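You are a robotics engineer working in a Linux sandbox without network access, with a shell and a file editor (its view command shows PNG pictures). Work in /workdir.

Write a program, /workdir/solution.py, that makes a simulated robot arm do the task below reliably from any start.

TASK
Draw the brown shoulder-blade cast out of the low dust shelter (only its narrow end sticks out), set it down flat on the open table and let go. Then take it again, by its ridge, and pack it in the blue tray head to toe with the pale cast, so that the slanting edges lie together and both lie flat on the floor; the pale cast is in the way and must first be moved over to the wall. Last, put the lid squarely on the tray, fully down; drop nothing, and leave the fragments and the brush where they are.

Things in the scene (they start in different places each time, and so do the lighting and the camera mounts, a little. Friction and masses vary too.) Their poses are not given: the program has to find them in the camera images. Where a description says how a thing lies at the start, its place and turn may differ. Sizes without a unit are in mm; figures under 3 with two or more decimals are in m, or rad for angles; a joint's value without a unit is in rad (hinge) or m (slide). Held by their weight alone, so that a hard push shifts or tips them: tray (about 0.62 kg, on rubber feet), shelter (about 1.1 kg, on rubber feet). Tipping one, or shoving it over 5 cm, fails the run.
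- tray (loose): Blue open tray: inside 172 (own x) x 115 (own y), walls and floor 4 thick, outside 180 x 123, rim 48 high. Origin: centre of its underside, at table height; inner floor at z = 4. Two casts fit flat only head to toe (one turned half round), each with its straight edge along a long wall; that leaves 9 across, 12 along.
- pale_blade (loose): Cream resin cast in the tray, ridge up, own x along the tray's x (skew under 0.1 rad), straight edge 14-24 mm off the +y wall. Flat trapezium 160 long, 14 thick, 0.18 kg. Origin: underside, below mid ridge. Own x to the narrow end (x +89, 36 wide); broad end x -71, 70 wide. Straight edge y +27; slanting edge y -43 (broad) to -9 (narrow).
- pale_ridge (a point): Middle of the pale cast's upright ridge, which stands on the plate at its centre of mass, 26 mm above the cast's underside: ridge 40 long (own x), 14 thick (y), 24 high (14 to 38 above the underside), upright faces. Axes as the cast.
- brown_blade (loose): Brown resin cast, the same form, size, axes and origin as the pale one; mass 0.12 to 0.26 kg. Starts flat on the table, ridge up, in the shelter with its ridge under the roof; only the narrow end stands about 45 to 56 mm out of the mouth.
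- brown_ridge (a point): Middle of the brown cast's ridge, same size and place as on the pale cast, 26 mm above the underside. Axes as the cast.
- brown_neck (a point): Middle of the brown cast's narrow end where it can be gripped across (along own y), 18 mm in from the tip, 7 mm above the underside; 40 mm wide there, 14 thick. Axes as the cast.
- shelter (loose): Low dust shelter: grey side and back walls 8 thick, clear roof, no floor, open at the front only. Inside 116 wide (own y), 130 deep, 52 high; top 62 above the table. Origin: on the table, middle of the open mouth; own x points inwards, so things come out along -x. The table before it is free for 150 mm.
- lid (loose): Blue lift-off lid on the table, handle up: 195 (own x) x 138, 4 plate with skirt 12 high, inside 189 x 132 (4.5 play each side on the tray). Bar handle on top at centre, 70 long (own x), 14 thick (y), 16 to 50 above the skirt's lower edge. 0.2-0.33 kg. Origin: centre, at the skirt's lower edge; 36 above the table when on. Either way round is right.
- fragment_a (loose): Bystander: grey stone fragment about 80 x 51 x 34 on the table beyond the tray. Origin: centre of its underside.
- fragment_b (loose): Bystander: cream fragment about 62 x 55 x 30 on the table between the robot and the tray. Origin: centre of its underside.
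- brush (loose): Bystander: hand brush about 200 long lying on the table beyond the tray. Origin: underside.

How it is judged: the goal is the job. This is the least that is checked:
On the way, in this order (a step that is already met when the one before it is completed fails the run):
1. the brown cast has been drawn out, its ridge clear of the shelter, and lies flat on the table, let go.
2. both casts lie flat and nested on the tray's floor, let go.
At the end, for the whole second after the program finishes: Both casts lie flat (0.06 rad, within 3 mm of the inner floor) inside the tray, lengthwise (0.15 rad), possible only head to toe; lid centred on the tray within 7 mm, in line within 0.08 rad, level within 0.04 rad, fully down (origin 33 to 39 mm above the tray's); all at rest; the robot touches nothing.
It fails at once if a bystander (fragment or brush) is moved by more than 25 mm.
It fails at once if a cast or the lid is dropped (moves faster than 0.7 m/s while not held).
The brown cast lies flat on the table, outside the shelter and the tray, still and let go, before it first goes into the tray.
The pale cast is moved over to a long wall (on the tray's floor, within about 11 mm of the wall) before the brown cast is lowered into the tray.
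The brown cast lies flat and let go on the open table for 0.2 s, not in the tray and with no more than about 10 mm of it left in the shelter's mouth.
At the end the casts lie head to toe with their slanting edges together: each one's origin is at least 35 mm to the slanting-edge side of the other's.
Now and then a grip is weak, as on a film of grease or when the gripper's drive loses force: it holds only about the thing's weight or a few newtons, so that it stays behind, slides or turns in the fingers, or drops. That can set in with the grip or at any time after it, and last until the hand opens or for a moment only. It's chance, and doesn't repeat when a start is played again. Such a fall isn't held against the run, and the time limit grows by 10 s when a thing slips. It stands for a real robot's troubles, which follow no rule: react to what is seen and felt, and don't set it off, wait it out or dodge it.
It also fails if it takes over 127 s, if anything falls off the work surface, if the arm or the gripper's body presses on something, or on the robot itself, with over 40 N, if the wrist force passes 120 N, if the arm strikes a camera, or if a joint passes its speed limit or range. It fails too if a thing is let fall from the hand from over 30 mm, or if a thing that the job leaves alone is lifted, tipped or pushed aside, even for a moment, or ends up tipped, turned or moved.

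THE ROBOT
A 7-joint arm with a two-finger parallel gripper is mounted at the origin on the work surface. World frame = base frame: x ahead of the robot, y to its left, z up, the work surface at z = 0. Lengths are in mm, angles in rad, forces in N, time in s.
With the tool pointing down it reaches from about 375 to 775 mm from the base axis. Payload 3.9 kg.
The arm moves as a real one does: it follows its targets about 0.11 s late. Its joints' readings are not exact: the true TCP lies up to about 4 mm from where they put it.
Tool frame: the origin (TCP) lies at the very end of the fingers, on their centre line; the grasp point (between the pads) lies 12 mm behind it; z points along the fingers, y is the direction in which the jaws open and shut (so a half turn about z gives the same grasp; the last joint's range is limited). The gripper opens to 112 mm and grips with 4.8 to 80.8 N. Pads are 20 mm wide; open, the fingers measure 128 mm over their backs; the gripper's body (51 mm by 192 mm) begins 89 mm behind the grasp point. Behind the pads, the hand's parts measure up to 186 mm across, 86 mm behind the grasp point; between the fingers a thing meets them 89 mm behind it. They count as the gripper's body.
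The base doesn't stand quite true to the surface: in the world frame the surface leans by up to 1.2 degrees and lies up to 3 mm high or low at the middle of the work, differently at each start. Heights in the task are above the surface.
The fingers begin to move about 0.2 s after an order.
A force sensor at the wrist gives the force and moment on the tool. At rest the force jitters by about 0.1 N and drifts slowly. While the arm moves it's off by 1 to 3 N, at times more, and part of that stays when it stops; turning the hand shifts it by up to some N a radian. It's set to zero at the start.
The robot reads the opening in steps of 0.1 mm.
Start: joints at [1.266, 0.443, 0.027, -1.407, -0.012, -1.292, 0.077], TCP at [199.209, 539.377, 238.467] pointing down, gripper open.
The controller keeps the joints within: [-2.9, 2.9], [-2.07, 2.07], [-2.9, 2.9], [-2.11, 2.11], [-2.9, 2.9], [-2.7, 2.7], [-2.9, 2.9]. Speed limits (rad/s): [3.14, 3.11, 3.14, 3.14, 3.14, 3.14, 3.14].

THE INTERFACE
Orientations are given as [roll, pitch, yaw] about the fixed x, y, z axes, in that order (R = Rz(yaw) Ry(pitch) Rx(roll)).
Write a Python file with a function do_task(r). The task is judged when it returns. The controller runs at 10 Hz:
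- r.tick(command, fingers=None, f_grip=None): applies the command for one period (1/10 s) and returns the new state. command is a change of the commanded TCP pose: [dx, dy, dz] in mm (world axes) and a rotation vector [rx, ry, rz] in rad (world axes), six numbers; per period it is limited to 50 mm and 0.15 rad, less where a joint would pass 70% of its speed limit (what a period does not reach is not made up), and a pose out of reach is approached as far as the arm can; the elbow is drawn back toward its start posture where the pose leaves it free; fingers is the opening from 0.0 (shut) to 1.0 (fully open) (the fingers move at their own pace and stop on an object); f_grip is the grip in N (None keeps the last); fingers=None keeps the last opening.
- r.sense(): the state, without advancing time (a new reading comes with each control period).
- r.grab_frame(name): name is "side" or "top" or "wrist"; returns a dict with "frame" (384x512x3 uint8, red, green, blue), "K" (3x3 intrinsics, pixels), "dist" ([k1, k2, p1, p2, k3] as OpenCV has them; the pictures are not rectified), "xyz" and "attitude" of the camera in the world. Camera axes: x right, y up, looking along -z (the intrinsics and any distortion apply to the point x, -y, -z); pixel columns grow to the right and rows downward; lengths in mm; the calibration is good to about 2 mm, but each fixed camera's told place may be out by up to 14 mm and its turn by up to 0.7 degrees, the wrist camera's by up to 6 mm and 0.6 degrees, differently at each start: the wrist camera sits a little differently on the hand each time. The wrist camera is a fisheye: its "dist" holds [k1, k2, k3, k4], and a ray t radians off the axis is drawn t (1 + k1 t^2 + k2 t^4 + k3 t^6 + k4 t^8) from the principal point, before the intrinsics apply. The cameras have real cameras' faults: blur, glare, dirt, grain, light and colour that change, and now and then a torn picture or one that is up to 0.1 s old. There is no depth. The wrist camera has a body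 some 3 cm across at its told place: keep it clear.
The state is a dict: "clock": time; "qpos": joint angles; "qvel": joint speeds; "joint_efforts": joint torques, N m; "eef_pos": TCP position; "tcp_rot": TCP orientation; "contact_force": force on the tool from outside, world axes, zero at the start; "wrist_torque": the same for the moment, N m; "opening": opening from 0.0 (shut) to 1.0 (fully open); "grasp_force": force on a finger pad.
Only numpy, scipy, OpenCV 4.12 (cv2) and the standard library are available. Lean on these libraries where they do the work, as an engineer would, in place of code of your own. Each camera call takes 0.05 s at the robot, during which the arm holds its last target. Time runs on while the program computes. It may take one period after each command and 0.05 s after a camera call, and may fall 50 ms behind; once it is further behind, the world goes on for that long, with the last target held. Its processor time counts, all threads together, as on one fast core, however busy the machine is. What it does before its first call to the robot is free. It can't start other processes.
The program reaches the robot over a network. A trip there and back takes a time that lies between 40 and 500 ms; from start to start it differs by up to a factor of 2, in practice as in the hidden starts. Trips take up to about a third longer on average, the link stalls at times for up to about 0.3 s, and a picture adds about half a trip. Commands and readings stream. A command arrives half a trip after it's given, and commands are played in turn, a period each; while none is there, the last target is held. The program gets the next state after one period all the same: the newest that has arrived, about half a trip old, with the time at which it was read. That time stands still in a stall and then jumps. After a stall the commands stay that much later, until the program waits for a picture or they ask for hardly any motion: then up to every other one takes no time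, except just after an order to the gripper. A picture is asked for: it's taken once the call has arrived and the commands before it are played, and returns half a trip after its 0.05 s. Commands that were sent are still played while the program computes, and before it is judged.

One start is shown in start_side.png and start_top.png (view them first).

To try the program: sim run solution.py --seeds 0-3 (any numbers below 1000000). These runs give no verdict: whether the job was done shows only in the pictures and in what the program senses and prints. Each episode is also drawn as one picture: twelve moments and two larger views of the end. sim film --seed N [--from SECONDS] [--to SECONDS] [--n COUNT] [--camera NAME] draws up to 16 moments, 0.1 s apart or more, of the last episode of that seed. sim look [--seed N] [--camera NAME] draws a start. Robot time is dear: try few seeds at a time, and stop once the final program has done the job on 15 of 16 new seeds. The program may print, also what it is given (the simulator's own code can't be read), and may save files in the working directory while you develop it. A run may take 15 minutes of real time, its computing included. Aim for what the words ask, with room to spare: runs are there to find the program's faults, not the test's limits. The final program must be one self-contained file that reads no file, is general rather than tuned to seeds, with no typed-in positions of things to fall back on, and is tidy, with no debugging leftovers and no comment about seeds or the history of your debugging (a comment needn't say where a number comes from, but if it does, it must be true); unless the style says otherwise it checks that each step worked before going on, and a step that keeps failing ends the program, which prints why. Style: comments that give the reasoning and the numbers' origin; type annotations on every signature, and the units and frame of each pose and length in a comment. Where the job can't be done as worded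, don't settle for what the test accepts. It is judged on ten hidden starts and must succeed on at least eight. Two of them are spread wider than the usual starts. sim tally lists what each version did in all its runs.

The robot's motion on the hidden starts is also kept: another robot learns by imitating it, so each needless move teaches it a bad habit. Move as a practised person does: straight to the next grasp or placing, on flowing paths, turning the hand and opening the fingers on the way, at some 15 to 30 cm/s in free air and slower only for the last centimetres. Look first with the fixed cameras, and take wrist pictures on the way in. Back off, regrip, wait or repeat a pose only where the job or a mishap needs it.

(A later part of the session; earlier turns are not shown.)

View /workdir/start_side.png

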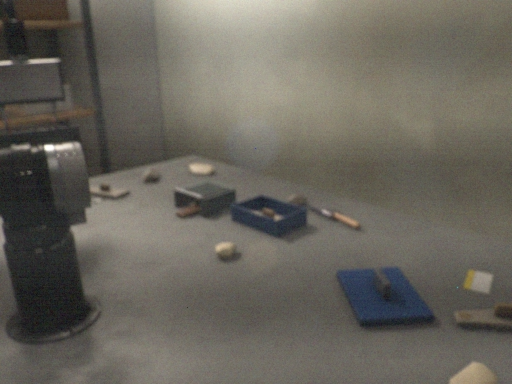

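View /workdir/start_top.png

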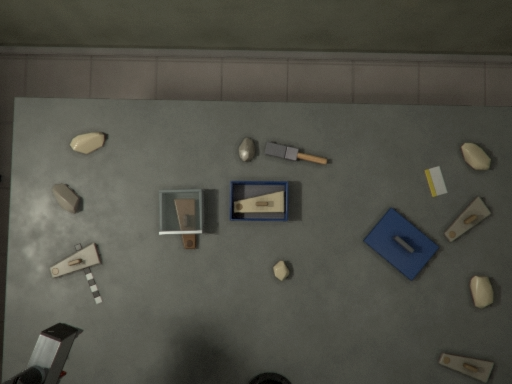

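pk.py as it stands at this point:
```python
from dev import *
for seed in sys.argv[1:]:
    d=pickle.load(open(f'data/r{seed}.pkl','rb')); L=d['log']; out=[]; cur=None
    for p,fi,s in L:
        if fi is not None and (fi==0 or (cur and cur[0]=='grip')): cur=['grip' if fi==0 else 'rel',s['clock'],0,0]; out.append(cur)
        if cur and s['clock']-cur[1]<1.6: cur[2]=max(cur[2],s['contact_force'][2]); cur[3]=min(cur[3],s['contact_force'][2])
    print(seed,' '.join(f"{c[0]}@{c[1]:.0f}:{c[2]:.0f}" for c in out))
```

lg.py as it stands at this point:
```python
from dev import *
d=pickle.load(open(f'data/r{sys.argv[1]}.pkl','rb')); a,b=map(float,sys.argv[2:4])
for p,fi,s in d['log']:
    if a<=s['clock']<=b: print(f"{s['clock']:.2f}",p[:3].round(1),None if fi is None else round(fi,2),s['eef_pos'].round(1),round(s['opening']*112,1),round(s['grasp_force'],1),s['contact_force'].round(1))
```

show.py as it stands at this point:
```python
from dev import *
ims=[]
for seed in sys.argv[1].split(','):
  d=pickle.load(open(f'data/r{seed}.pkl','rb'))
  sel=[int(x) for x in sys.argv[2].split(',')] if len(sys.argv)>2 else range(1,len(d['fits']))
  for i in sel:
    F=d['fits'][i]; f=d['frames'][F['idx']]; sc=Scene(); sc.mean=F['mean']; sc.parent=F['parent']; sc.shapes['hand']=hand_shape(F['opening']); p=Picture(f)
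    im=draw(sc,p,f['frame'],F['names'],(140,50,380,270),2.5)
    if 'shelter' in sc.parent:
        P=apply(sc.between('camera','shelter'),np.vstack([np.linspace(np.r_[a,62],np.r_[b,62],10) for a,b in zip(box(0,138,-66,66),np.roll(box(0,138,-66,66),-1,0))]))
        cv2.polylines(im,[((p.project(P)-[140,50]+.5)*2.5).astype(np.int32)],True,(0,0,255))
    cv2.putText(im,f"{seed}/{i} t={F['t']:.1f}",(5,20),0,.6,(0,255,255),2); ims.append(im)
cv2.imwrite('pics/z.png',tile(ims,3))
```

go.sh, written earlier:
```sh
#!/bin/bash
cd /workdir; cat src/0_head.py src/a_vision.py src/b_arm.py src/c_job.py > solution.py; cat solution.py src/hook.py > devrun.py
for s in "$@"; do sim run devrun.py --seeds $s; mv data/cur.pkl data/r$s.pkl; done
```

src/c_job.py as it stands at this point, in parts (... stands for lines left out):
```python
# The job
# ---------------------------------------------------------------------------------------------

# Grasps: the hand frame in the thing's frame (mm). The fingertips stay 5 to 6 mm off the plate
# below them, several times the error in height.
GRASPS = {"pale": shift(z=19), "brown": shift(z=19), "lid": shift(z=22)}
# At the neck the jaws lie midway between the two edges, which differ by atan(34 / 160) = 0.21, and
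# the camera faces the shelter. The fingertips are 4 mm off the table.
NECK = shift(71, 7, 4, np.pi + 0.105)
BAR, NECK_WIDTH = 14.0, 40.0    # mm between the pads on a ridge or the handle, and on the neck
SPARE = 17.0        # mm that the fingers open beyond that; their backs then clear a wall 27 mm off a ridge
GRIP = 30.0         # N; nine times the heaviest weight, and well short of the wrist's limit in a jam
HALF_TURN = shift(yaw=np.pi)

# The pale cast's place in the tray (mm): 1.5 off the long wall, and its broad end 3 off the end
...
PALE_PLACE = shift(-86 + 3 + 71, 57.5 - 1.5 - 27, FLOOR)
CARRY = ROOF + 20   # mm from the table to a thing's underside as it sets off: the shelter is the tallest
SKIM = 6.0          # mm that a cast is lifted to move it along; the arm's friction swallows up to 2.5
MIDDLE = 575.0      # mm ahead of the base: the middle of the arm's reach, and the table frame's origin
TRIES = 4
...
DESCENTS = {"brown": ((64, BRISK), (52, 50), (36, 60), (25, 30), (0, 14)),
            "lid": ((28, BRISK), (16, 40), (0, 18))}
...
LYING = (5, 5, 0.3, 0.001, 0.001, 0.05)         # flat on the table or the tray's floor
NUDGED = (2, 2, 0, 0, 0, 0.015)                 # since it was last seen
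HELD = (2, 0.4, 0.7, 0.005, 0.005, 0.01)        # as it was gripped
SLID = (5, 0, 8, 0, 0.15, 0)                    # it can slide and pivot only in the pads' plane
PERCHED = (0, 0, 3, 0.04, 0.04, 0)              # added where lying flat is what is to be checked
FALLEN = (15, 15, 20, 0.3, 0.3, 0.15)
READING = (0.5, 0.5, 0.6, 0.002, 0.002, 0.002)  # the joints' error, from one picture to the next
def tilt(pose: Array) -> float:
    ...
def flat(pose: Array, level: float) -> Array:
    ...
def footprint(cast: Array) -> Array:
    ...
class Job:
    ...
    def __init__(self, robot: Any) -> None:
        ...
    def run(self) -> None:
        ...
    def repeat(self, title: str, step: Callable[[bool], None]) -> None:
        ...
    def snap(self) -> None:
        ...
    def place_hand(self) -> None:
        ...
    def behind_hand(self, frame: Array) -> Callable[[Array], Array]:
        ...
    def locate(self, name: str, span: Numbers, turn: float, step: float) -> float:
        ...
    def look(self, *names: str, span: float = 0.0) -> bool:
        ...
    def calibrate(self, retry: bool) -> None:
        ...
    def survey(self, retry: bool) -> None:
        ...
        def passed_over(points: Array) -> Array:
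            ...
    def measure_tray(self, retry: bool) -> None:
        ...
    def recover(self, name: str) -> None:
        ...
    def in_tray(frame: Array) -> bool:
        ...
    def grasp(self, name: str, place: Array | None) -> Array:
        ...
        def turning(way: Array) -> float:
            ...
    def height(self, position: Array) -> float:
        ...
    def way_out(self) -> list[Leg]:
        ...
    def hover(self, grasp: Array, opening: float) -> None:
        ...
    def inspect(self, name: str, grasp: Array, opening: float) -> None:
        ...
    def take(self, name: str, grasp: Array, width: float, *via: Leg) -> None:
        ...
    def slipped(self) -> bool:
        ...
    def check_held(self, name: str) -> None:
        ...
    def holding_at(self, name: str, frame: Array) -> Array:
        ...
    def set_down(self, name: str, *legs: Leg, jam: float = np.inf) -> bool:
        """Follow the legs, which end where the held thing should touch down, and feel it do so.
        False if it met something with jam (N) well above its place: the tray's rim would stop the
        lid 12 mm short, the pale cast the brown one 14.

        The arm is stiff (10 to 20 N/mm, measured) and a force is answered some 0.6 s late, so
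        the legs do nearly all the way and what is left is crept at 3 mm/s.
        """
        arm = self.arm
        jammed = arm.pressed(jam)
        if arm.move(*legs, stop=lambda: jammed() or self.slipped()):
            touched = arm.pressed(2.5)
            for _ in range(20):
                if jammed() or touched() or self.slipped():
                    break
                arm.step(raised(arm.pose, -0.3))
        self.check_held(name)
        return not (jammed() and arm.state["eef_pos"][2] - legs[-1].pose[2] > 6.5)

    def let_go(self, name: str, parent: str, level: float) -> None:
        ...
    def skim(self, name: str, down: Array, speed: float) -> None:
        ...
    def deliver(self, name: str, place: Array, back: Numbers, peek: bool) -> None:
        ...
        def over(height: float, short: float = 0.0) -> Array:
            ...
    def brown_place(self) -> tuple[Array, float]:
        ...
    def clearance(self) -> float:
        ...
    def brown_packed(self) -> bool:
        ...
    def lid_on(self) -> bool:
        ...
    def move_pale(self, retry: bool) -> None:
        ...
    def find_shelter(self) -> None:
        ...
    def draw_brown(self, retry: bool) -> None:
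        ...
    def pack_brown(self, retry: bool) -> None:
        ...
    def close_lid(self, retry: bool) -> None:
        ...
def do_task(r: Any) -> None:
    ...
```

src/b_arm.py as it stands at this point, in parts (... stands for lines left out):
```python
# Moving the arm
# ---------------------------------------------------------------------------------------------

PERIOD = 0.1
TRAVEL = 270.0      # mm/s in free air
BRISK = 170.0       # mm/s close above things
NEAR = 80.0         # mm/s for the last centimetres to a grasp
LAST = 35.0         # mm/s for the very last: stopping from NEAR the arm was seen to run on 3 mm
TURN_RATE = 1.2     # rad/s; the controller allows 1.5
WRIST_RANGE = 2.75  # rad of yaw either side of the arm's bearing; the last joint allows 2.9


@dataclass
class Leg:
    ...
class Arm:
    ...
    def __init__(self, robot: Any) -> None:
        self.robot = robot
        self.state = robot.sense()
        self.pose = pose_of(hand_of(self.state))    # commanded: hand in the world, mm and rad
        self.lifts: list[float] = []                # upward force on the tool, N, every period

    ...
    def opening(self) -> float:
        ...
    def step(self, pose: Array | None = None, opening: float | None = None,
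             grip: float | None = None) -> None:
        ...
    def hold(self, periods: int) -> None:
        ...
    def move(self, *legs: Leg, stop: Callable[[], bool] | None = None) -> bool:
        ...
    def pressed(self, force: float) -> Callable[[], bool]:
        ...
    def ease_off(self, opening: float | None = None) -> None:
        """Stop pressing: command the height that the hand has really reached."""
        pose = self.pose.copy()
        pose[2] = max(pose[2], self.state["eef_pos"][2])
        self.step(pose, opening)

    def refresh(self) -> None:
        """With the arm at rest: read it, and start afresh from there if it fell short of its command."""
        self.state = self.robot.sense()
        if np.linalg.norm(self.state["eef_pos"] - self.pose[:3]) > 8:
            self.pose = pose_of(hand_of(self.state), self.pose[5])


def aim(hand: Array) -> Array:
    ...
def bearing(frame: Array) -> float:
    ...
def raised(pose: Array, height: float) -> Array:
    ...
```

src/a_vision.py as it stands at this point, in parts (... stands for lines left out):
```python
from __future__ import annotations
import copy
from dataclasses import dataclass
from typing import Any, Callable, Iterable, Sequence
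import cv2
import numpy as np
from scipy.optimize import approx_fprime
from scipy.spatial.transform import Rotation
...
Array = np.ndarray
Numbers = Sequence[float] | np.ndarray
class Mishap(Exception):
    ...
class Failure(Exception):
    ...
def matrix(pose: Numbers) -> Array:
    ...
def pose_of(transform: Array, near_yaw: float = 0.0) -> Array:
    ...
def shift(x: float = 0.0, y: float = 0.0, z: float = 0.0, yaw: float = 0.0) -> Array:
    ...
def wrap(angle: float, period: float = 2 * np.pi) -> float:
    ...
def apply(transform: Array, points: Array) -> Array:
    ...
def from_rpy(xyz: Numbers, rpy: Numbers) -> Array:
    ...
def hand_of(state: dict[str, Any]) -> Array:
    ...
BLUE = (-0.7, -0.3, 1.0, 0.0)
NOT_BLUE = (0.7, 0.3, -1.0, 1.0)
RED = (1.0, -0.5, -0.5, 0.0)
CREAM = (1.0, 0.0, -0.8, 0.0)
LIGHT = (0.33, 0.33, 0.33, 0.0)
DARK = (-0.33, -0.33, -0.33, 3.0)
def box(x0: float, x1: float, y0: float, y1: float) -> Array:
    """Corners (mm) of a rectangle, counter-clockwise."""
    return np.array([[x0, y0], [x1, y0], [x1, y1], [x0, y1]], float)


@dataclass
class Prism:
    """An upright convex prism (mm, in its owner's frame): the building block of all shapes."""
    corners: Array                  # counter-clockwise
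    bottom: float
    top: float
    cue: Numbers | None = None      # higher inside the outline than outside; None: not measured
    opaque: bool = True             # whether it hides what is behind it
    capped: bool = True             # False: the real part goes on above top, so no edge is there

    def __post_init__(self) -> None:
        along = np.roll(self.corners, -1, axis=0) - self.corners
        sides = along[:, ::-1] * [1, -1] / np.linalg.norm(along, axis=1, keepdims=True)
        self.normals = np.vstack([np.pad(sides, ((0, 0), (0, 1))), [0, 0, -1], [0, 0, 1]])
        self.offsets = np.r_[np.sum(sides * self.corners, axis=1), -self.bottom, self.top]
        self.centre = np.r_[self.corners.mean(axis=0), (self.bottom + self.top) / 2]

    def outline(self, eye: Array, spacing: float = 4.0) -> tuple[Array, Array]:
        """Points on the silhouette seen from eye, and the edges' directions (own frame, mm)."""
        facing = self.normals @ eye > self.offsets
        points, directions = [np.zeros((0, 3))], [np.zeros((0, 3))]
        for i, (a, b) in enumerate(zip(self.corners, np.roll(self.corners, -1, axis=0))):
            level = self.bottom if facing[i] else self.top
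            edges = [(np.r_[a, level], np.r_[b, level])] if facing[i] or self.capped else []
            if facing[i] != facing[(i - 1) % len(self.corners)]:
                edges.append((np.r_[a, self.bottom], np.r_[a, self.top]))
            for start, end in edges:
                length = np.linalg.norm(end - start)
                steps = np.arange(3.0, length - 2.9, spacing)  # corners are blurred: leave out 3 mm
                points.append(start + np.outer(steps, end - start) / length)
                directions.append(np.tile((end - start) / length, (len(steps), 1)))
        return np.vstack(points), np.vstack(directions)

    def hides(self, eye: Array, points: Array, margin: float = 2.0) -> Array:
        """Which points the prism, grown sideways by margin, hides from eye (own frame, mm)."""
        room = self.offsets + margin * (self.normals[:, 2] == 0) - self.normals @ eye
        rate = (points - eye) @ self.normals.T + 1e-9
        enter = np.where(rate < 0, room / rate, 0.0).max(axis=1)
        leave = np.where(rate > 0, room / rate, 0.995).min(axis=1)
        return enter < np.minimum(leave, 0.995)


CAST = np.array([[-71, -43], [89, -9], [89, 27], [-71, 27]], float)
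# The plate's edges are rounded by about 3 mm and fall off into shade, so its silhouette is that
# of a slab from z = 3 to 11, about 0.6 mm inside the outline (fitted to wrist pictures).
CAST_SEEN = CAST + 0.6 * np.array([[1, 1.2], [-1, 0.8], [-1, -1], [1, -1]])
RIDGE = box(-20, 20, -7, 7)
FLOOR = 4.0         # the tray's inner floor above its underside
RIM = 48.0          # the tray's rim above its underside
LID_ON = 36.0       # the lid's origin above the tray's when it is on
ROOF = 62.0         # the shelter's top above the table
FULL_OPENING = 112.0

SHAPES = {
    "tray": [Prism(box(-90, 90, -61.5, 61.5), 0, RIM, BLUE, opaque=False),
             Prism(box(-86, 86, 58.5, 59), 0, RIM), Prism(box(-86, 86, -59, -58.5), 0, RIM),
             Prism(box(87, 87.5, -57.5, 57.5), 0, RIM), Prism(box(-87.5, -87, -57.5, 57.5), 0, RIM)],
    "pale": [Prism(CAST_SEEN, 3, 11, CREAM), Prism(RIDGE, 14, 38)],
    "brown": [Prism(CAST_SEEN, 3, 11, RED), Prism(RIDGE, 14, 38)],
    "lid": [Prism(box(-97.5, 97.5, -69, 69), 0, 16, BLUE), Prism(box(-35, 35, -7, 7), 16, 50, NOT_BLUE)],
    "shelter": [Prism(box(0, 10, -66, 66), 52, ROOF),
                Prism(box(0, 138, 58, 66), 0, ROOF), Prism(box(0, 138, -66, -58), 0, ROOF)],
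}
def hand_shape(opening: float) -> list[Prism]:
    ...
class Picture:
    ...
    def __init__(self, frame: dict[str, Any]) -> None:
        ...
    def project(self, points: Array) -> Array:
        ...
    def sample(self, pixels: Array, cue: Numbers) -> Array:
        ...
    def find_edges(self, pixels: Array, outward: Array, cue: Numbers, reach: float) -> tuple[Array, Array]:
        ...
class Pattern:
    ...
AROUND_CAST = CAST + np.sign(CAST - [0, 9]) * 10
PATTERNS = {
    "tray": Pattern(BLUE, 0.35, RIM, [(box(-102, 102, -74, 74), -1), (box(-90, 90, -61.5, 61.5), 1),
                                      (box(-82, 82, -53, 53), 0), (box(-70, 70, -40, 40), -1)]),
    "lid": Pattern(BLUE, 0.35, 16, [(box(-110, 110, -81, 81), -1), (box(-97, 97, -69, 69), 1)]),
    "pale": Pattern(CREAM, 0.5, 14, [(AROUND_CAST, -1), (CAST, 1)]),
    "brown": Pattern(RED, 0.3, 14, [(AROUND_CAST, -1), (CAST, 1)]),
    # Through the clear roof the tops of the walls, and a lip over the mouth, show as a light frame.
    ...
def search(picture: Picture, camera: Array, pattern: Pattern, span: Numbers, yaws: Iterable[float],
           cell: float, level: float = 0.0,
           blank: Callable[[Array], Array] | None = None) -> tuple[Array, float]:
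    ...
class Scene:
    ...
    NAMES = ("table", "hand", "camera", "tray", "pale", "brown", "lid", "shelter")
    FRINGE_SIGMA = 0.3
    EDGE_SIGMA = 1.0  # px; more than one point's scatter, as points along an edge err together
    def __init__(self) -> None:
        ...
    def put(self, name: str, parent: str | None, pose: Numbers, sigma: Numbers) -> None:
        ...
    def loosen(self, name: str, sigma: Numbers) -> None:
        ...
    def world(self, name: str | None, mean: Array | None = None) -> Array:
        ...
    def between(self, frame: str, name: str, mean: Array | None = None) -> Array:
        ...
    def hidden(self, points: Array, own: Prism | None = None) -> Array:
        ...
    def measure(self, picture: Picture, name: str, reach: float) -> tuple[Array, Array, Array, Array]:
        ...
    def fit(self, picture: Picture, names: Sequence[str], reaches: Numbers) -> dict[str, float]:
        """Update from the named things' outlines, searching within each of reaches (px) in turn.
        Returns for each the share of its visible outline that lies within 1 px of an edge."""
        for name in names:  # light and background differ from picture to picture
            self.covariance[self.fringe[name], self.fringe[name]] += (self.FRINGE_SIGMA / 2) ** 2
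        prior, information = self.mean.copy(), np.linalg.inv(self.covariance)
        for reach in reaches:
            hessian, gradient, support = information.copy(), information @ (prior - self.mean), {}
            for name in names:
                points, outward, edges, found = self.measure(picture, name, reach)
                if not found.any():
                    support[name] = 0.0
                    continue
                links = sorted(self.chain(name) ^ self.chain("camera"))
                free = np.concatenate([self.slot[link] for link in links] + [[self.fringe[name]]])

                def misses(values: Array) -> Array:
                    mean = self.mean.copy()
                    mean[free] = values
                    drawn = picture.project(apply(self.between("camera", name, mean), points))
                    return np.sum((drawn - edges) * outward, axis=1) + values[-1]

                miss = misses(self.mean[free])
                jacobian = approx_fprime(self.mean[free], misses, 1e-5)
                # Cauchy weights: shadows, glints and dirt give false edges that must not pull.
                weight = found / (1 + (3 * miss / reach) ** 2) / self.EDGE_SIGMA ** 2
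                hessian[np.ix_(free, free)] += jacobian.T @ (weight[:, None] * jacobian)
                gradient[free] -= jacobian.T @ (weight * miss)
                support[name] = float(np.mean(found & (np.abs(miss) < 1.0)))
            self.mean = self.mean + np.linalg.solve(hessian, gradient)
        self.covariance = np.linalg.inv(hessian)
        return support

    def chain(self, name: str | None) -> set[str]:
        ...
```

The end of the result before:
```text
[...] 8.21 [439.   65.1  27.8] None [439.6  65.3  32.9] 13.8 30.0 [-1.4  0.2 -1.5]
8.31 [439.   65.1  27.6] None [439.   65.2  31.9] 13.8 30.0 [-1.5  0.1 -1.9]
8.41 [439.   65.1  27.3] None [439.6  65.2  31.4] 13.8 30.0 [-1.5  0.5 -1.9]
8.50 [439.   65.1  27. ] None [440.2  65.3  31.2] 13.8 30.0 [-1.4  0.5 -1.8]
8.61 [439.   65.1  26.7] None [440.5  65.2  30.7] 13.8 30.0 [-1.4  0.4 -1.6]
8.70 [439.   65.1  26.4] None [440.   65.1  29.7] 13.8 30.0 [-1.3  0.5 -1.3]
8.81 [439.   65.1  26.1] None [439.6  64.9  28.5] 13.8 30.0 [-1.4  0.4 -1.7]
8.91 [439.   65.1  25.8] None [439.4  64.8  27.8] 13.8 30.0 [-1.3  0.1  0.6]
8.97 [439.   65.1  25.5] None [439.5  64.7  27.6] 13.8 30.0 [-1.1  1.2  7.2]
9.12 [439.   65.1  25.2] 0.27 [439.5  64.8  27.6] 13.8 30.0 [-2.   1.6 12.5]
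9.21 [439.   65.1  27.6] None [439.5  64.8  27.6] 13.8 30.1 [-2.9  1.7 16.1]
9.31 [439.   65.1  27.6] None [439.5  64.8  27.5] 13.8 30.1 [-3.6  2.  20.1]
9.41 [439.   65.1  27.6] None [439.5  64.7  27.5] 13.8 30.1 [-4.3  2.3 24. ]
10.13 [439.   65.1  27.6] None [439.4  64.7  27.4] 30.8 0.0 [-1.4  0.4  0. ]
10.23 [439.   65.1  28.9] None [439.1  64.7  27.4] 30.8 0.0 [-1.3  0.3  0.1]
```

```bash
cd /workdir; python3 - <<'E'
s=open('src/c_job.py').read()
s=s.replace("crept at 3 mm/s","crept at 2 mm/s").replace("raised(arm.pose, -0.3)","raised(arm.pose, -0.2)").replace("for _ in range(20):\n                if jammed()","for _ in range(28):\n                if jammed()")
open('src/c_job.py','w').write(s)
s=open('src/b_arm.py').read()
s=s.replace('''"""Stop pressing: command the height that the hand has really reached."""''','''"""Stop pressing: command 1 mm above the height that the hand has really reached, which
        unwinds the arm without overcoming its friction. Optionally order an opening (mm)."""''').replace('self.state["eef_pos"][2])\n','self.state["eef_pos"][2] + 1.0)\n')
open('src/b_arm.py','w').write(s)
E
./go.sh 18 5 9 11 | cut -c1-190; python3 pk.py 18 5 9 11
```

```text
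seed 18: ran (42.28 s, 0.66 s of it while the program computed)
  peaks (forces smoothed over 0.04 s; joint_speed as a share of its limit): {'wrist_N': 22.18, 'joint_speed': 0.44}
  printed:
       fit hand:0.83 [ 75.473  12.848 187.678   0.001   0.233  -1.568] tbl [0. 0. 0.]
      0.7 s  calibrating the wrist camera: done
      0.7 s  finding the things: done
       fit tray:1.00 [36.613 69.444  0.032  0.    -0.     1.311] pale:1.00 [-7.746 15.263  4.007 -0.     0.     0.038] tbl [ 1.437  0.003 -0.002]
      4.4 s  measuring the tray: done
       set_down True read-target [-0.097  1.601 -0.147] cmd -1.6 F [-1.6 -1.6 -1.6 -2.  -1.7  1.7] gap 13.8 grip 30.0
       fit pale:0.98 [-10.533  28.008   3.949   0.      0.      0.007] tray:0.99 [37.159 68.658  0.032 -0.    -0.     1.311] tbl [ 1.442  0.002 -0.005]
      9.6 s  moving the pale cast to the wall: done
       fit brown:0.95 [ 11.627 372.266   0.     -0.      0.      3.105] tbl [ 1.483  0.002 -0.004]
       set_down True read-target [ 0.061  0.044 -1.178] cmd -2.4 F [-1.5 -1.2 -1.1 -1.1 -1.1  1.5] gap 40.0 grip 29.9
       fit brown:1.00 [-105.361  370.168   -0.017   -0.       0.      -3.167] tbl [ 1.434  0.001 -0.005]
     18.3 s  drawing the brown cast out: done
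       fit brown:0.93 [ -0.453  -0.158 -19.389   0.      0.     -3.141] tray:1.00 [36.239 69.23   0.042  0.    -0.     1.311] tbl [ 1.393  0.001 -0.005]
       set_down True read-target [ 0.045 -0.056  1.725] cmd -0.2 F [-2.4 -2.2 -2.4 -2.1 -2.3  5.5] gap 13.8 grip 30.0
       fit brown:0.85 [  7.941 -26.796   2.627   0.      0.004  -3.137] tray:1.00 [36.973 69.054  0.046  0.    -0.     1.313] tbl [ 1.319  0.001 -0.005]
     28.0 s  packing the brown cast: done
       fit lid:0.94 [ -92.547 -413.025    0.007    0.      -0.       0.875] tbl [ 1.157  0.002 -0.008]
       fit lid:0.85 [ -0.715  -0.199 -22.09    0.001  -0.002  -0.001] tbl [ 1.229  0.002 -0.007]
       set_down True read-target [ 0.082 -0.052  1.608] cmd -0.4 F [-2.7 -2.3 -2.2 -2.5 -1.7  8.5] gap 13.8 grip 30.0
       fit lid:0.85 [ 0.071 -0.133 37.948  0.009 -0.011  0.001] tbl [ 1.381  0.002 -0.007]
     39.9 s  putting the lid on: done
seed 18 drawn, picture: /workdir/pics/film_33_18.png
1 run
seed 5: ran (41.99 s, 0.62 s of it while the program computed)
  peaks (forces smoothed over 0.04 s; joint_speed as a share of its limit): {'wrist_N': 56.89, 'joint_speed': 0.46}
  printed:
       fit hand:0.90 [ 68.149  13.297 193.001   0.002   0.24   -1.567] tbl [0. 0. 0.]
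      0.6 s  calibrating the wrist camera: done
      0.6 s  finding the things: done
       fit tray:1.00 [-84.88  110.606   0.008   0.      0.      1.434] pale:1.00 [-7.    16.021  4.023 -0.     0.    -0.016] tbl [0.352 0.003 0.001]
      3.7 s  measuring the tray: done
       set_down True read-target [ 0.33  -0.254 -0.01 ] cmd -1.4 F [-1.9 -1.6 -1.9 -1.9 -1.8  3.8] gap 13.8 grip 30.0
       fit pale:0.98 [-13.478  28.531   3.94    0.      0.     -0.003] tray:1.00 [-84.347 110.417  -0.002   0.     -0.      1.433] tbl [-0.07   0.004 -0.   ]
      8.4 s  moving the pale cast to the wall: done
       fit brown:0.93 [-53.525 347.289   0.01    0.      0.      2.964] tbl [-0.218  0.006  0.002]
       set_down True read-target [0.055 0.321 0.196] cmd -1.4 F [-1.3 -1.1 -1.2 -1.2 -1.1  2.8] gap 40.0 grip 29.9
       fit brown:0.94 [-162.245  369.319    0.035    0.       0.       2.969] tbl [-0.524  0.009  0.007]
     16.4 s  drawing the brown cast out: done
     16.7 s  packing the brown cast: the fingers met something on the way down
       fit brown:1.00 [-163.166  369.972    0.043    0.       0.       2.965] tbl [-0.501  0.009  0.006]
       fit brown:1.00 [  0.891  -0.17  -19.278   0.      0.     -3.141] tray:1.00 [-85.297 111.265  -0.044  -0.      0.      1.438] tbl [-0.425  0.009  0.007]
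       set_down True read-target [-0.469 -0.199 -1.201] cmd -2.2 F [-1.6 -0.8  0.3  0.1  0.5  1.1] gap 13.8 grip 30.0
       fit brown:0.96 [  8.973 -26.239   3.389   0.001   0.004  -3.144] tray:1.00 [-84.602 111.085  -0.046  -0.      0.      1.436] tbl [-0.48   0.009  0.007]
     28.4 s  packing the brown cast: done
       fit lid:1.00 [  68.322 -285.542   -0.012    0.       0.       1.467] tbl [-1.135  0.011  0.009]
       fit lid:0.99 [ -1.651  -0.138 -22.706  -0.001  -0.001  -0.001] tbl [-0.886  0.01   0.01 ]
       set_down True read-target [ 0.081 -0.037  1.397] cmd -0.6 F [-2.1 -2.3 -2.3 -2.3 -2.1 11.4] gap 13.8 grip 30.0
       fit lid:0.98 [ 0.252 -0.146 37.012  0.003 -0.007  0.001] tbl [-0.859  0.01   0.01 ]
     39.7 s  putting the lid on: done
seed 5 drawn, picture: /workdir/pics/film_34_5.png
1 run
seed 9: ran (44.98 s, 0.6 s of it while the program computed)
  peaks (forces smoothed over 0.04 s; joint_speed as a share of its limit): {'wrist_N': 28.86, 'joint_speed': 0.45}
  printed:
       fit hand:0.94 [ 73.09   14.486 188.76    0.001   0.245  -1.57 ] tbl [0. 0. 0.]
      0.9 s  calibrating the wrist camera: done
      0.9 s  finding the things: done
       fit tray:1.00 [-81.481  85.114   0.008  -0.      0.      1.732] pale:1.00 [-8.379 16.704  3.991  0.    -0.    -0.026] tbl [ 0.341 -0.004  0.002]
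      4.5 s  measuring the tray: done
       set_down True read-target [0.407 0.105 0.198] cmd -1.6 F [-2.  -2.1 -1.9 -2.  -1.8  5.2] gap 13.8 grip 30.0
       fit pale:0.98 [-12.339  28.262   3.963   0.      0.     -0.001] tray:1.00 [-81.175  84.766  -0.004  -0.      0.      1.731] tbl [-0.185 -0.008  0.003]
      9.9 s  moving the pale cast to the wall: done
       fit brown:0.93 [ 45.757 370.183  -0.021  -0.      0.     -3.009] tbl [-0.363 -0.011  0.006]
       set_down True read-target [-0.434  1.713  0.862] cmd -1.8 F [-1.7 -1.9 -1.3 -1.4 -1.1 10.7] gap 39.8 grip 29.9
       fit brown:0.91 [-65.444 352.942   0.035  -0.      0.     -3.003] tbl [-0.513 -0.009  0.012]
     18.7 s  drawing the brown cast out: done
       fit brown:0.96 [  0.86   -0.291 -19.644   0.      0.     -3.141] tray:1.00 [-82.257  84.478  -0.013  -0.      0.      1.732] tbl [-0.44  -0.009  0.012]
       set_down True read-target [ 0.134 -0.134  0.572] cmd -0.8 F [-2.5 -2.5 -2.5 -2.5 -1.   0.2] gap 13.8 grip 30.0
       fit brown:0.56 [  9.103 -27.142   4.568  -0.001   0.004  -3.136] tray:1.00 [-81.819  84.708  -0.006  -0.      0.      1.733] tbl [-0.381 -0.009  0.012]
       fit brown:0.59 [  7.531 -27.41    3.945  -0.      0.006  -3.134] tray:1.00 [-81.793  84.692  -0.01   -0.      0.      1.733] tbl [-0.392 -0.009  0.012]
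     30.0 s  packing the brown cast: done
       fit lid:1.00 [ -46.778 -395.389    0.019    0.       0.       1.736] tbl [-0.339 -0.01   0.016]
       fit lid:0.98 [ -0.418  -0.127 -22.411  -0.001  -0.001   0.001] tbl [-0.217 -0.011  0.017]
       set_down True read-target [ 0.158 -0.056  1.735] cmd -0.6 F [-2.5 -2.4 -2.  -2.4 -2.8 13.5] gap 13.8 grip 30.0
       fit lid:0.99 [-0.165 -0.012 37.638  0.004 -0.004  0.002] tbl [-0.139 -0.011  0.017]
     42.5 s  putting the lid on: done
seed 9 drawn, picture: /workdir/pics/film_35_9.png
1 run
seed 11: ran (41.67 s, 0.62 s of it while the program computed)
  peaks (forces smoothed over 0.04 s; joint_speed as a share of its limit): {'wrist_N': 28.89, 'joint_speed': 0.43}
  printed:
       fit hand:0.93 [ 76.664  13.873 192.733   0.003   0.239  -1.567] tbl [0. 0. 0.]
      0.7 s  calibrating the wrist camera: done
      0.7 s  finding the things: done
       fit tray:1.00 [ -67.324 -114.765   -0.033   -0.       0.       1.285] pale:1.00 [-9.508  8.769  3.972  0.    -0.     0.025] tbl [-1.479  0.001 -0.001]
      4.8 s  measuring the tray: done
       set_down True read-target [ 0.644  1.96  -0.114] cmd -1.4 F [-1.6 -1.5 -1.6 -1.7 -1.7  2.4] gap 13.8 grip 30.0
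       fit pale:0.96 [-11.891  27.401   3.944   0.      0.     -0.   ] tray:1.00 [ -67.23  -114.787   -0.059   -0.       0.       1.287] tbl [-2.637 -0.001  0.001]
     10.0 s  moving the pale cast to the wall: done
       fit brown:0.93 [-75.419 262.967  -0.03    0.      0.      3.066] tbl [-3.277 -0.006 -0.   ]
       set_down True read-target [-0.023  0.144 -0.591] cmd -2.0 F [-1.4 -1.3 -1.3 -1.2  0.1  5. ] gap 39.6 grip 29.9
       fit brown:0.97 [-189.497  273.044   -0.016   -0.      -0.       3.085] tbl [-3.397 -0.008 -0.002]
     18.9 s  drawing the brown cast out: done
       fit brown:0.98 [ -0.658  -0.267 -19.151   0.     -0.     -3.142] tray:1.00 [ -67.736 -114.957   -0.037   -0.       0.       1.283] tbl [-3.518 -0.008 -0.003]
       set_down True read-target [ 0.059 -0.096  0.887] cmd -0.4 F [-2.2 -2.1 -1.9 -2.1 -2.3  0.8] gap 13.8 grip 30.0
       fit brown:0.78 [  8.479 -26.334   2.678  -0.      0.011  -3.139] tray:1.00 [ -67.508 -114.752   -0.042   -0.       0.       1.284] tbl [-3.61  -0.008 -0.002]
     29.0 s  packing the brown cast: done
       fit lid:0.96 [ -56.646 -422.09     0.016    0.       0.       0.386] tbl [-3.564 -0.009 -0.002]
       fit lid:0.90 [  0.587  -0.099 -20.846  -0.     -0.      0.002] tbl [-3.534 -0.009 -0.001]
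       set_down True read-target [-0.022 -0.045  0.977] cmd -0.4 F [-2.4 -2.1 -2.4 -2.4 -2.6  6.1] gap 13.8 grip 30.0
       fit lid:0.79 [ 0.076  0.424 36.813 -0.003 -0.002  0.   ] tbl [-3.502 -0.009 -0.002]
     39.2 s  putting the lid on: done
seed 11 drawn, picture: /workdir/pics/film_36_11.png
1 run
18 grip@6:22 rel@9:15 grip@14:6 rel@18:15 grip@20:20 rel@27:12 grip@33:19 rel@39:14
5 grip@5:13 rel@8:10 grip@13:4 rel@16:50 grip@20:19 rel@28:4 grip@33:5 rel@39:17
9 grip@6:7 rel@9:13 grip@14:3 rel@18:25 grip@21:20 rel@28:4 grip@35:9 rel@42:22
11 grip@6:16 rel@9:16 grip@15:13 rel@18:17 grip@21:27 rel@28:9 grip@33:18 rel@38:15
```

```bash
cd /workdir; python3 lg.py 5 12.8 17.3; python3 show.py 9,11,18 6,7,2
```

View /workdir/pics/z.png

```text
12.82 [450.4 352.9   6.1] None [450.3 352.8   6.1] 63.1 0.0 [ 3.6 -1.2  0.3]
12.93 [450.4 352.9   6.1] None [450.1 352.4   5.3] 63.1 0.0 [ 3.8 -1.4  0.2]
13.02 [450.4 352.9   6.4] None [449.8 352.2   4.6] 58.0 0.0 [ 3.5 -1.5  0.1]
13.12 [450.4 352.9   6.6] None [449.7 352.4   3.8] 45.4 2.3 [3.6 1.9 4.4]
13.22 [450.4 352.9   6.9] None [449.8 352.6   3.9] 40.0 29.8 [ 3.5 -1.4 -1.4]
13.32 [450.4 352.9   7.1] None [449.9 352.1   4.7] 40.0 29.8 [ 3.7 -1.3 -1.4]
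13.39 [450.4 352.9   7.4] None [450.2 352.3   5.6] 40.0 29.8 [ 3.5 -1.6 -1.2]
13.52 [450.4 352.9   8.4] None [450.5 352.7   6.8] 40.0 29.8 [ 3.6 -1.6 -1.5]
13.62 [449.2 353.1  10.1] None [450.6 352.9   7.5] 40.0 29.8 [ 3.6 -1.5 -1.8]
13.72 [444.6 354.1  11.7] None [450.8 353.2   8.3] 40.0 29.8 [ 3.8 -1.6 -2.1]
13.82 [435.4 355.9  12.5] None [450.3 353.5   9.9] 40.0 29.8 [ 4.1 -0.9 -2. ]
13.91 [422.7 358.4  12.4] None [447.7 352.3  11.4] 40.0 29.8 [ 5.  -1.5 -1.7]
14.02 [408.9 361.2  12.1] None [438.6 351.2  12.6] 40.0 29.8 [ 4.6 -1.9 -1.5]
14.12 [395.1 364.   11.7] None [426.7 354.8  12.8] 40.0 29.8 [ 3.2 -0.8 -0.9]
14.22 [381.3 366.7  11.4] None [411.2 359.5  12.6] 40.0 29.8 [ 3.9 -0.4 -1.5]
14.30 [367.5 369.5  11. ] None [400.3 362.6  12.4] 40.0 29.8 [ 4.2 -0.8 -2. ]
14.43 [354.8 372.   10.5] None [382.5 367.   11.8] 40.0 29.8 [ 4.9 -1.5 -1.5]
14.52 [345.6 373.9   9.6] None [369.6 370.   11.4] 40.0 29.8 [ 3.6 -0.9 -1.5]
14.62 [341.  374.8   8.2] None [356.2 373.1  10.8] 40.0 29.8 [ 3.4 -1.  -1.5]
14.72 [339.9 375.    6.5] None [346.7 374.7  10.2] 40.0 29.8 [ 3.5 -0.8 -1.5]
14.82 [339.9 375.    5.1] None [341.3 375.4   9. ] 40.0 29.8 [ 3.  -1.4 -1.2]
14.92 [339.9 375.    4.5] None [340.4 375.3   8. ] 40.0 29.8 [ 3.6 -1.2 -1.3]
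15.02 [339.9 375.    4.3] None [340.7 375.4   7.7] 40.0 29.8 [ 3.6 -1.1 -1. ]
15.12 [339.9 375.    4.1] None [340.8 375.5   7.5] 40.0 29.8 [ 3.5 -1.3 -1.3]
15.22 [339.9 375.    3.9] None [339.9 376.3   7.1] 40.0 29.8 [ 3.1 -1.5 -1.1]
15.26 [339.9 375.    3.7] None [339.6 376.6   7. ] 40.0 29.8 [ 2.8 -1.1 -1.2]
15.40 [339.9 375.    3.5] None [339.6 376.7   6.3] 40.0 29.8 [ 3.7 -1.3 -1.2]
15.53 [339.9 375.    3.3] None [339.8 375.8   5.1] 40.0 29.8 [ 3.3 -1.  -1.1]
15.62 [339.9 375.    3.1] None [339.9 375.3   4.5] 40.0 29.9 [ 2.8 -1.3  2.8]
15.72 [339.9 375.    2.9] 0.51 [340.1 375.3   4.4] 40.0 29.9 [ 1.9 -1.4  8. ]
15.79 [339.9 375.    5.5] None [340.2 375.3   4.4] 40.0 30.5 [ 0.6 -2.1 12.4]
15.93 [339.9 375.    5.5] None [340.2 375.3   4.3] 40.0 33.4 [-2.4 -3.6 24.2]
16.02 [339.9 375.    5.5] None [340.2 375.3   4.3] 40.0 35.4 [-3.9 -4.2 28.8]
16.57 [339.9 375.    5.5] None [339.6 367.3   4.5] 56.8 25.3 [ -4.2 -26.5  50.1]
16.69 [339.9 375.    6.2] None [339.6 367.3   4.5] 56.8 25.4 [ -4.3 -26.4  50.1]
16.77 [339.9 375.    6.2] None [339.5 367.3   4.5] 56.8 25.4 [ -4.3 -26.4  50.1]
16.88 [339.9 375.    7.5] None [339.5 367.2   4.6] 56.8 20.6 [ -4.2 -21.8  40.7]
16.98 [339.9 375.   12.9] None [339.5 367.2   4.6] 56.8 17.8 [ -4.5 -22.   35.3]
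17.08 [339.9 375.   23.6] None [339.7 368.    4.9] 56.9 0.0 [ 5.3 -1.3 -0.3]
17.19 [339.9 375.   38.3] None [338.4 370.8   8.1] 57.0 0.0 [ 4.1 -1.2 -1.7]
17.29 [339.9 375.   54.3] 0.28 [338.2 371.3  19.5] 57.0 0.0 [ 4.  -1.9  0.5]
```

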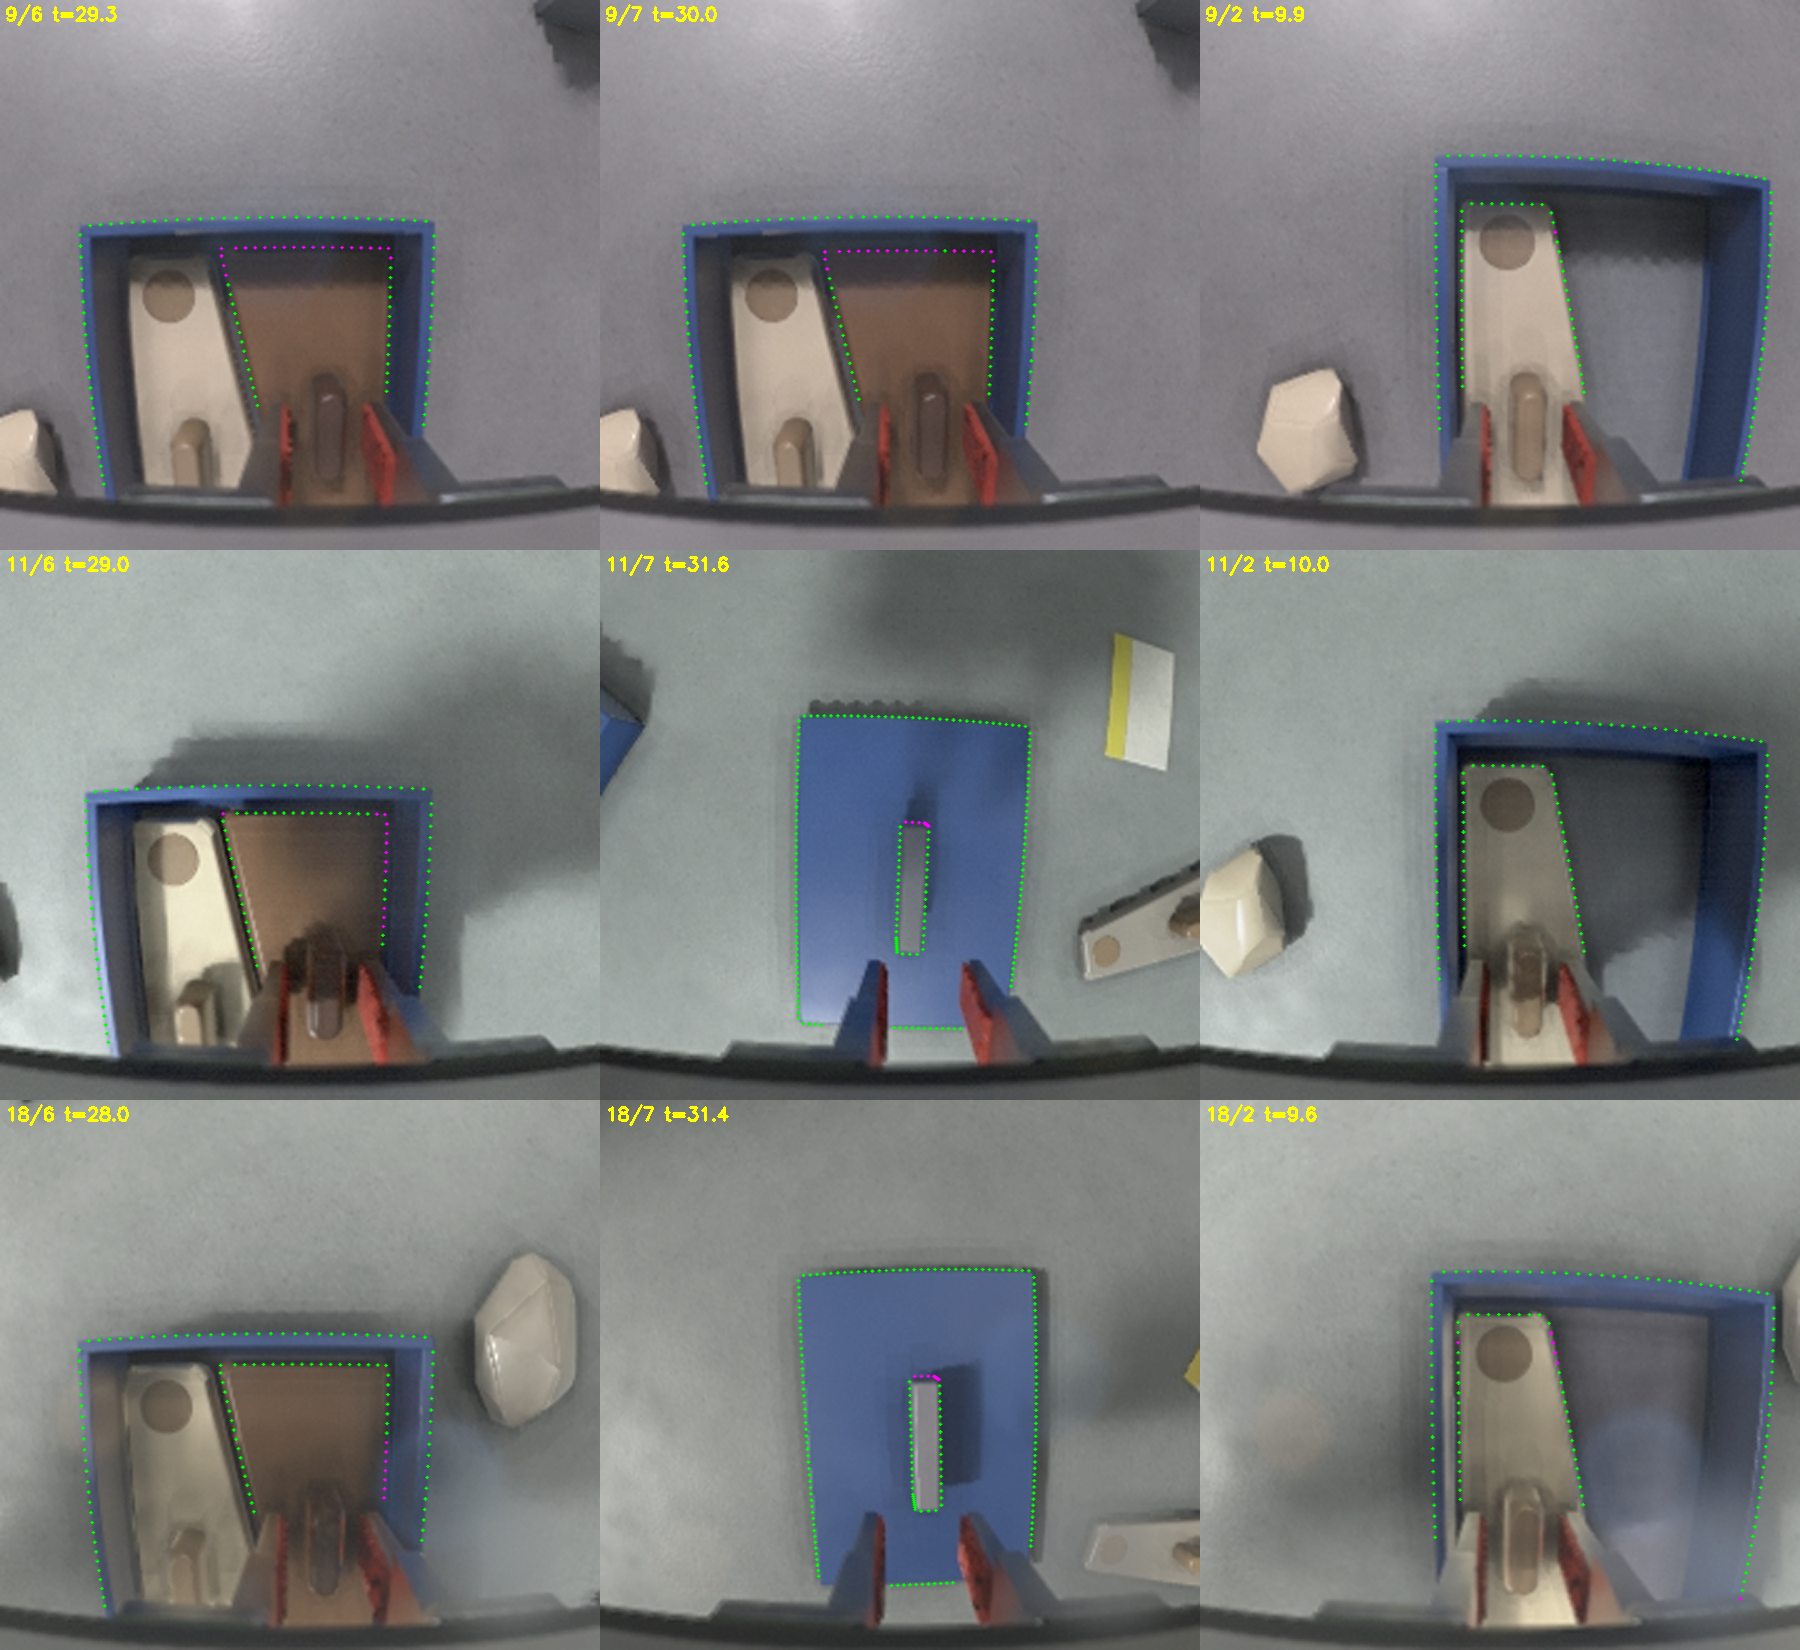

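```bash
cd /workdir; python3 - <<'E'
s=open('src/c_job.py').read()
s=s.replace("The fingertips are 4 mm off the table.\nNECK = shift(71, 7, 4,","The fingertips are 5.5 mm off the table, as the arm can run on by 3,\n# which leaves 8 mm of the plate between the pads.\nNECK = shift(71, 7, 5.5,")
open('src/c_job.py','w').write(s)
s=open('src/b_arm.py').read()
s=s.replace("command 1 mm above","command 2 mm above").replace('[2] + 1.0)','[2] + 2.0)')
s=s.replace('''        self.state = self.robot.sense()
        if np''','''        self.state = self.robot.sense()
        self.lifts = [float(self.state["contact_force"][2])]
        if np''')
s=s.replace("self.lifts: list[float] = []                # upward force on the tool, N, every period","self.lifts = [0.0]                          # upward force on the tool, N, every period")
s=s.replace("LAST = 35.0         # mm/s for the very last: stopping from NEAR the arm was seen to run on 3 mm","LAST = 35.0         # mm/s for the very last one")
open('src/b_arm.py','w').write(s)
s=open('src/a_vision.py').read()
s=s.replace('''    "tray": [Prism(box(-90, 90, -61.5, 61.5), 0, RIM, BLUE, opaque=False),''','''    # The tray's silhouette lies 1.2 mm below its rim (from the heights at which things touched down).
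    # Its walls, for what they hide, are thin slabs that hides() grows to about their true thickness.
    "tray": [Prism(box(-90, 90, -61.5, 61.5), 0, RIM - 1.2, BLUE, opaque=False),''')
s=s.replace('''support[name] = float(np.mean(found & (np.abs(miss) < 1.0)))''','''support[name] = float(np.sum(found & (np.abs(miss) < 1.0)) / np.sum(np.where(found, 1.0, 0.5)))''')
s=s.replace('''that lies within 1 px of an edge."""''','''that lies within 1 px of an edge;
        where no edge shows at all, as in deep shade, the outline counts half."""''')
open('src/a_vision.py','w').write(s)
E
echo '{"v":1,"faults":[{"grip":2,"when":"n>13","open":0.5},{"grip":4,"when":"d<200"},{"grip":6,"when":"d<230"}]}' > fault.json; ./go.sh 5 | cut -c1-170
```

```text
seed 5: ran (68.65 s, 2.35 s of it while the program computed)
  peaks (forces smoothed over 0.04 s; joint_speed as a share of its limit): {'wrist_N': 41.53, 'joint_speed': 0.7}
  printed:
       fit hand:0.90 [ 68.149  13.297 193.001   0.002   0.24   -1.567] tbl [0. 0. 0.]
      0.6 s  calibrating the wrist camera: done
      0.6 s  finding the things: done
       fit tray:1.00 [-84.829 110.546   0.014   0.     -0.      1.433] pale:1.00 [-6.868 16.1    4.009 -0.     0.    -0.015] tbl [0.638 0.004 0.001]
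      3.7 s  measuring the tray: done
       set_down True read-target [ 0.305 -0.112 -0.003] cmd -1.4 F [-1.8 -1.7 -1.8 -1.9 -1.8  4. ] gap 13.8 grip 30.0
       fit pale:0.98 [-13.168  28.777   3.944   0.      0.     -0.006] tray:1.00 [-84.279 110.315   0.009   0.      0.      1.435] tbl [0.412 0.003 0.002]
      8.6 s  moving the pale cast to the wall: done
       fit brown:0.96 [-53.545 347.392   0.01    0.      0.      2.965] tbl [0.342 0.005 0.003]
    FAULT at [422.726 358.449  14.269   0.005   0.003  -0.072]
     15.1 s  drawing the brown cast out: it slipped out of the fingers
       fit brown:1.00 [-102.105  357.465    1.511    0.014    0.036    2.967] tbl [0.363 0.005 0.003]
       fit brown:1.00 [-102.102  357.514    2.794    0.009    0.059    2.966] tbl [0.383 0.005 0.003]
       fit brown:1.00 [-102.061  357.531    2.483    0.01     0.055    2.966] tbl [0.355 0.005 0.003]
       fit brown:1.00 [-102.118  357.539    1.934    0.023    0.041    2.967] tbl [0.389 0.005 0.003]
       fit brown:1.00 [-102.174  357.452    1.572    0.012    0.03     2.968] tbl [0.354 0.005 0.003]
       fit brown:0.99 [-102.029  357.505    2.861    0.009    0.066    2.965] tbl [0.394 0.005 0.003]
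       fit brown:1.00 [-101.898  357.47     0.007    0.       0.       2.969] tbl [0.239 0.006 0.005]
       set_down True read-target [-0.043  0.15  -0.106] cmd -1.4 F [-1.3 -1.  -1.  -0.8 -0.9  3.9] gap 39.9 grip 29.8
       fit brown:0.96 [-163.284  370.254    0.017    0.       0.       2.974] tbl [0.079 0.007 0.008]
     23.4 s  drawing the brown cast out: done
    FAULT at [436.3   298.777 100.79    0.007   0.008   0.291]
     28.2 s  packing the brown cast: it slipped out of the fingers
       fit brown:0.94 [-128.576  261.807   31.654    0.314   -0.297   -2.51 ] tbl [0.087 0.007 0.008]
       fit brown:0.99 [-128.383  260.881   35.382    0.26    -0.331   -2.518] tbl [0.094 0.007 0.007]
       fit brown:0.99 [-128.362  260.86    35.126    0.247   -0.342   -2.521] tbl [0.095 0.007 0.008]
       fit brown:0.99 [-128.486  261.046   34.659    0.279   -0.309   -2.512] tbl [0.122 0.007 0.007]
       fit brown:0.99 [-128.399  260.921   35.033    0.259   -0.331   -2.518] tbl [0.114 0.007 0.008]
       fit brown:0.80 [-143.308  285.464   17.283    0.733    1.225   -2.514] tbl [0.053 0.007 0.008]
       fit brown:1.00 [-128.302  260.823   37.377    0.248   -0.358   -2.53 ] tbl [0.088 0.007 0.007]
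       fit brown:1.00 [  0.988   0.059 -18.757  -0.     -0.     -3.14 ] tray:1.00 [-85.244 110.984  -0.009   0.      0.      1.436] tbl [0.099 0.007 0.008]
       set_down True read-target [ 1.29  -1.796 -1.096] cmd -1.2 F [-1.9 -1.9 -1.7 -1.6  0.1  5.4] gap 13.8 grip 30.0
       fit brown:0.96 [  5.505 -28.242   2.862   0.001   0.005  -3.123] tray:1.00 [-84.43  110.837  -0.015   0.      0.      1.437] tbl [-0.     0.007  0.008]
     40.3 s  packing the brown cast: done
       fit lid:1.00 [  68.416 -285.758   -0.016    0.       0.       1.468] tbl [-1.15   0.011  0.01 ]
    FAULT at [567.493 -88.005  92.328   0.011   0.01    1.453]
     48.1 s  putting the lid on: it slipped out of the fingers
       fit lid:0.76 [-57.465 -12.62   36.159   0.209   0.09   -0.056] tbl [-1.079  0.01   0.009]
       fit lid:0.76 [-57.601 -12.521  36.843   0.207   0.094  -0.057] tbl [-1.093  0.01   0.01 ]
       fit lid:0.76 [-57.467 -12.543  36.422   0.21    0.092  -0.056] tbl [-1.082  0.01   0.009]
       fit lid:0.77 [-20.712 -16.427  29.269   0.121   0.66   -0.117] tbl [-1.147  0.011  0.01 ]
       fit lid:0.69 [-40.483 -14.37   42.496   0.131   0.47   -0.099] tbl [-1.123  0.011  0.009]
       fit lid:0.64 [-51.853 -13.097  14.624   0.264  -0.022  -0.041] tbl [-1.089  0.01   0.009]
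       fit lid:0.03 [-24.798   0.035  34.401   0.121   0.657  -0.268] tbl [-1.121  0.01   0.01 ]
       fit lid:0.07 [-36.859   5.058  46.968   0.123   0.673  -0.286] tbl [-0.998  0.01   0.01 ]
     53.1 s  putting the lid on: it was not where it was expected
       fit lid:0.99 [-31.441 -41.485  27.546   0.233   0.1     1.52 ] tbl [-1.303  0.011  0.01 ]
       fit lid:0.99 [-31.431 -41.463  27.748   0.234   0.1     1.52 ] tbl [-1.34   0.011  0.01 ]
       fit lid:0.99 [-31.442 -41.482  27.65    0.234   0.1     1.52 ] tbl [-1.323  0.011  0.009]
       fit lid:0.99 [-31.433 -41.482  27.655   0.234   0.1     1.52 ] tbl [-1.325  0.011  0.01 ]
       fit lid:0.99 [-31.441 -41.485  27.647   0.233   0.1     1.52 ] tbl [-1.326  0.011  0.01 ]
       fit lid:0.99 [-31.441 -41.482  27.671   0.234   0.1     1.52 ] tbl [-1.324  0.011  0.01 ]
       fit lid:0.96 [-30.774 -39.898  28.245   0.229   0.1     1.521] tbl [-1.191  0.011  0.009]
       fit lid:0.99 [ -1.746  -0.172 -18.735  -0.001  -0.004  -3.148] tray:1.00 [-84.428 110.428   0.014  -0.      0.      1.439] tbl [-1.143  0.011  0.01 ]
       set_down True read-target [ 1.621 -1.481  1.456] cmd -0.2 F [-1.8 -1.9 -2.  -2.2 -0.4 13.4] gap 13.9 grip 30.0
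       fit lid:0.99 [-0.444 -2.223 37.032  0.004 -0.005 -3.124] tbl [-1.113  0.011  0.01 ]
     66.3 s  putting the lid on: done
seed 5 drawn, picture: /workdir/pics/film_37_5.png
1 run
```

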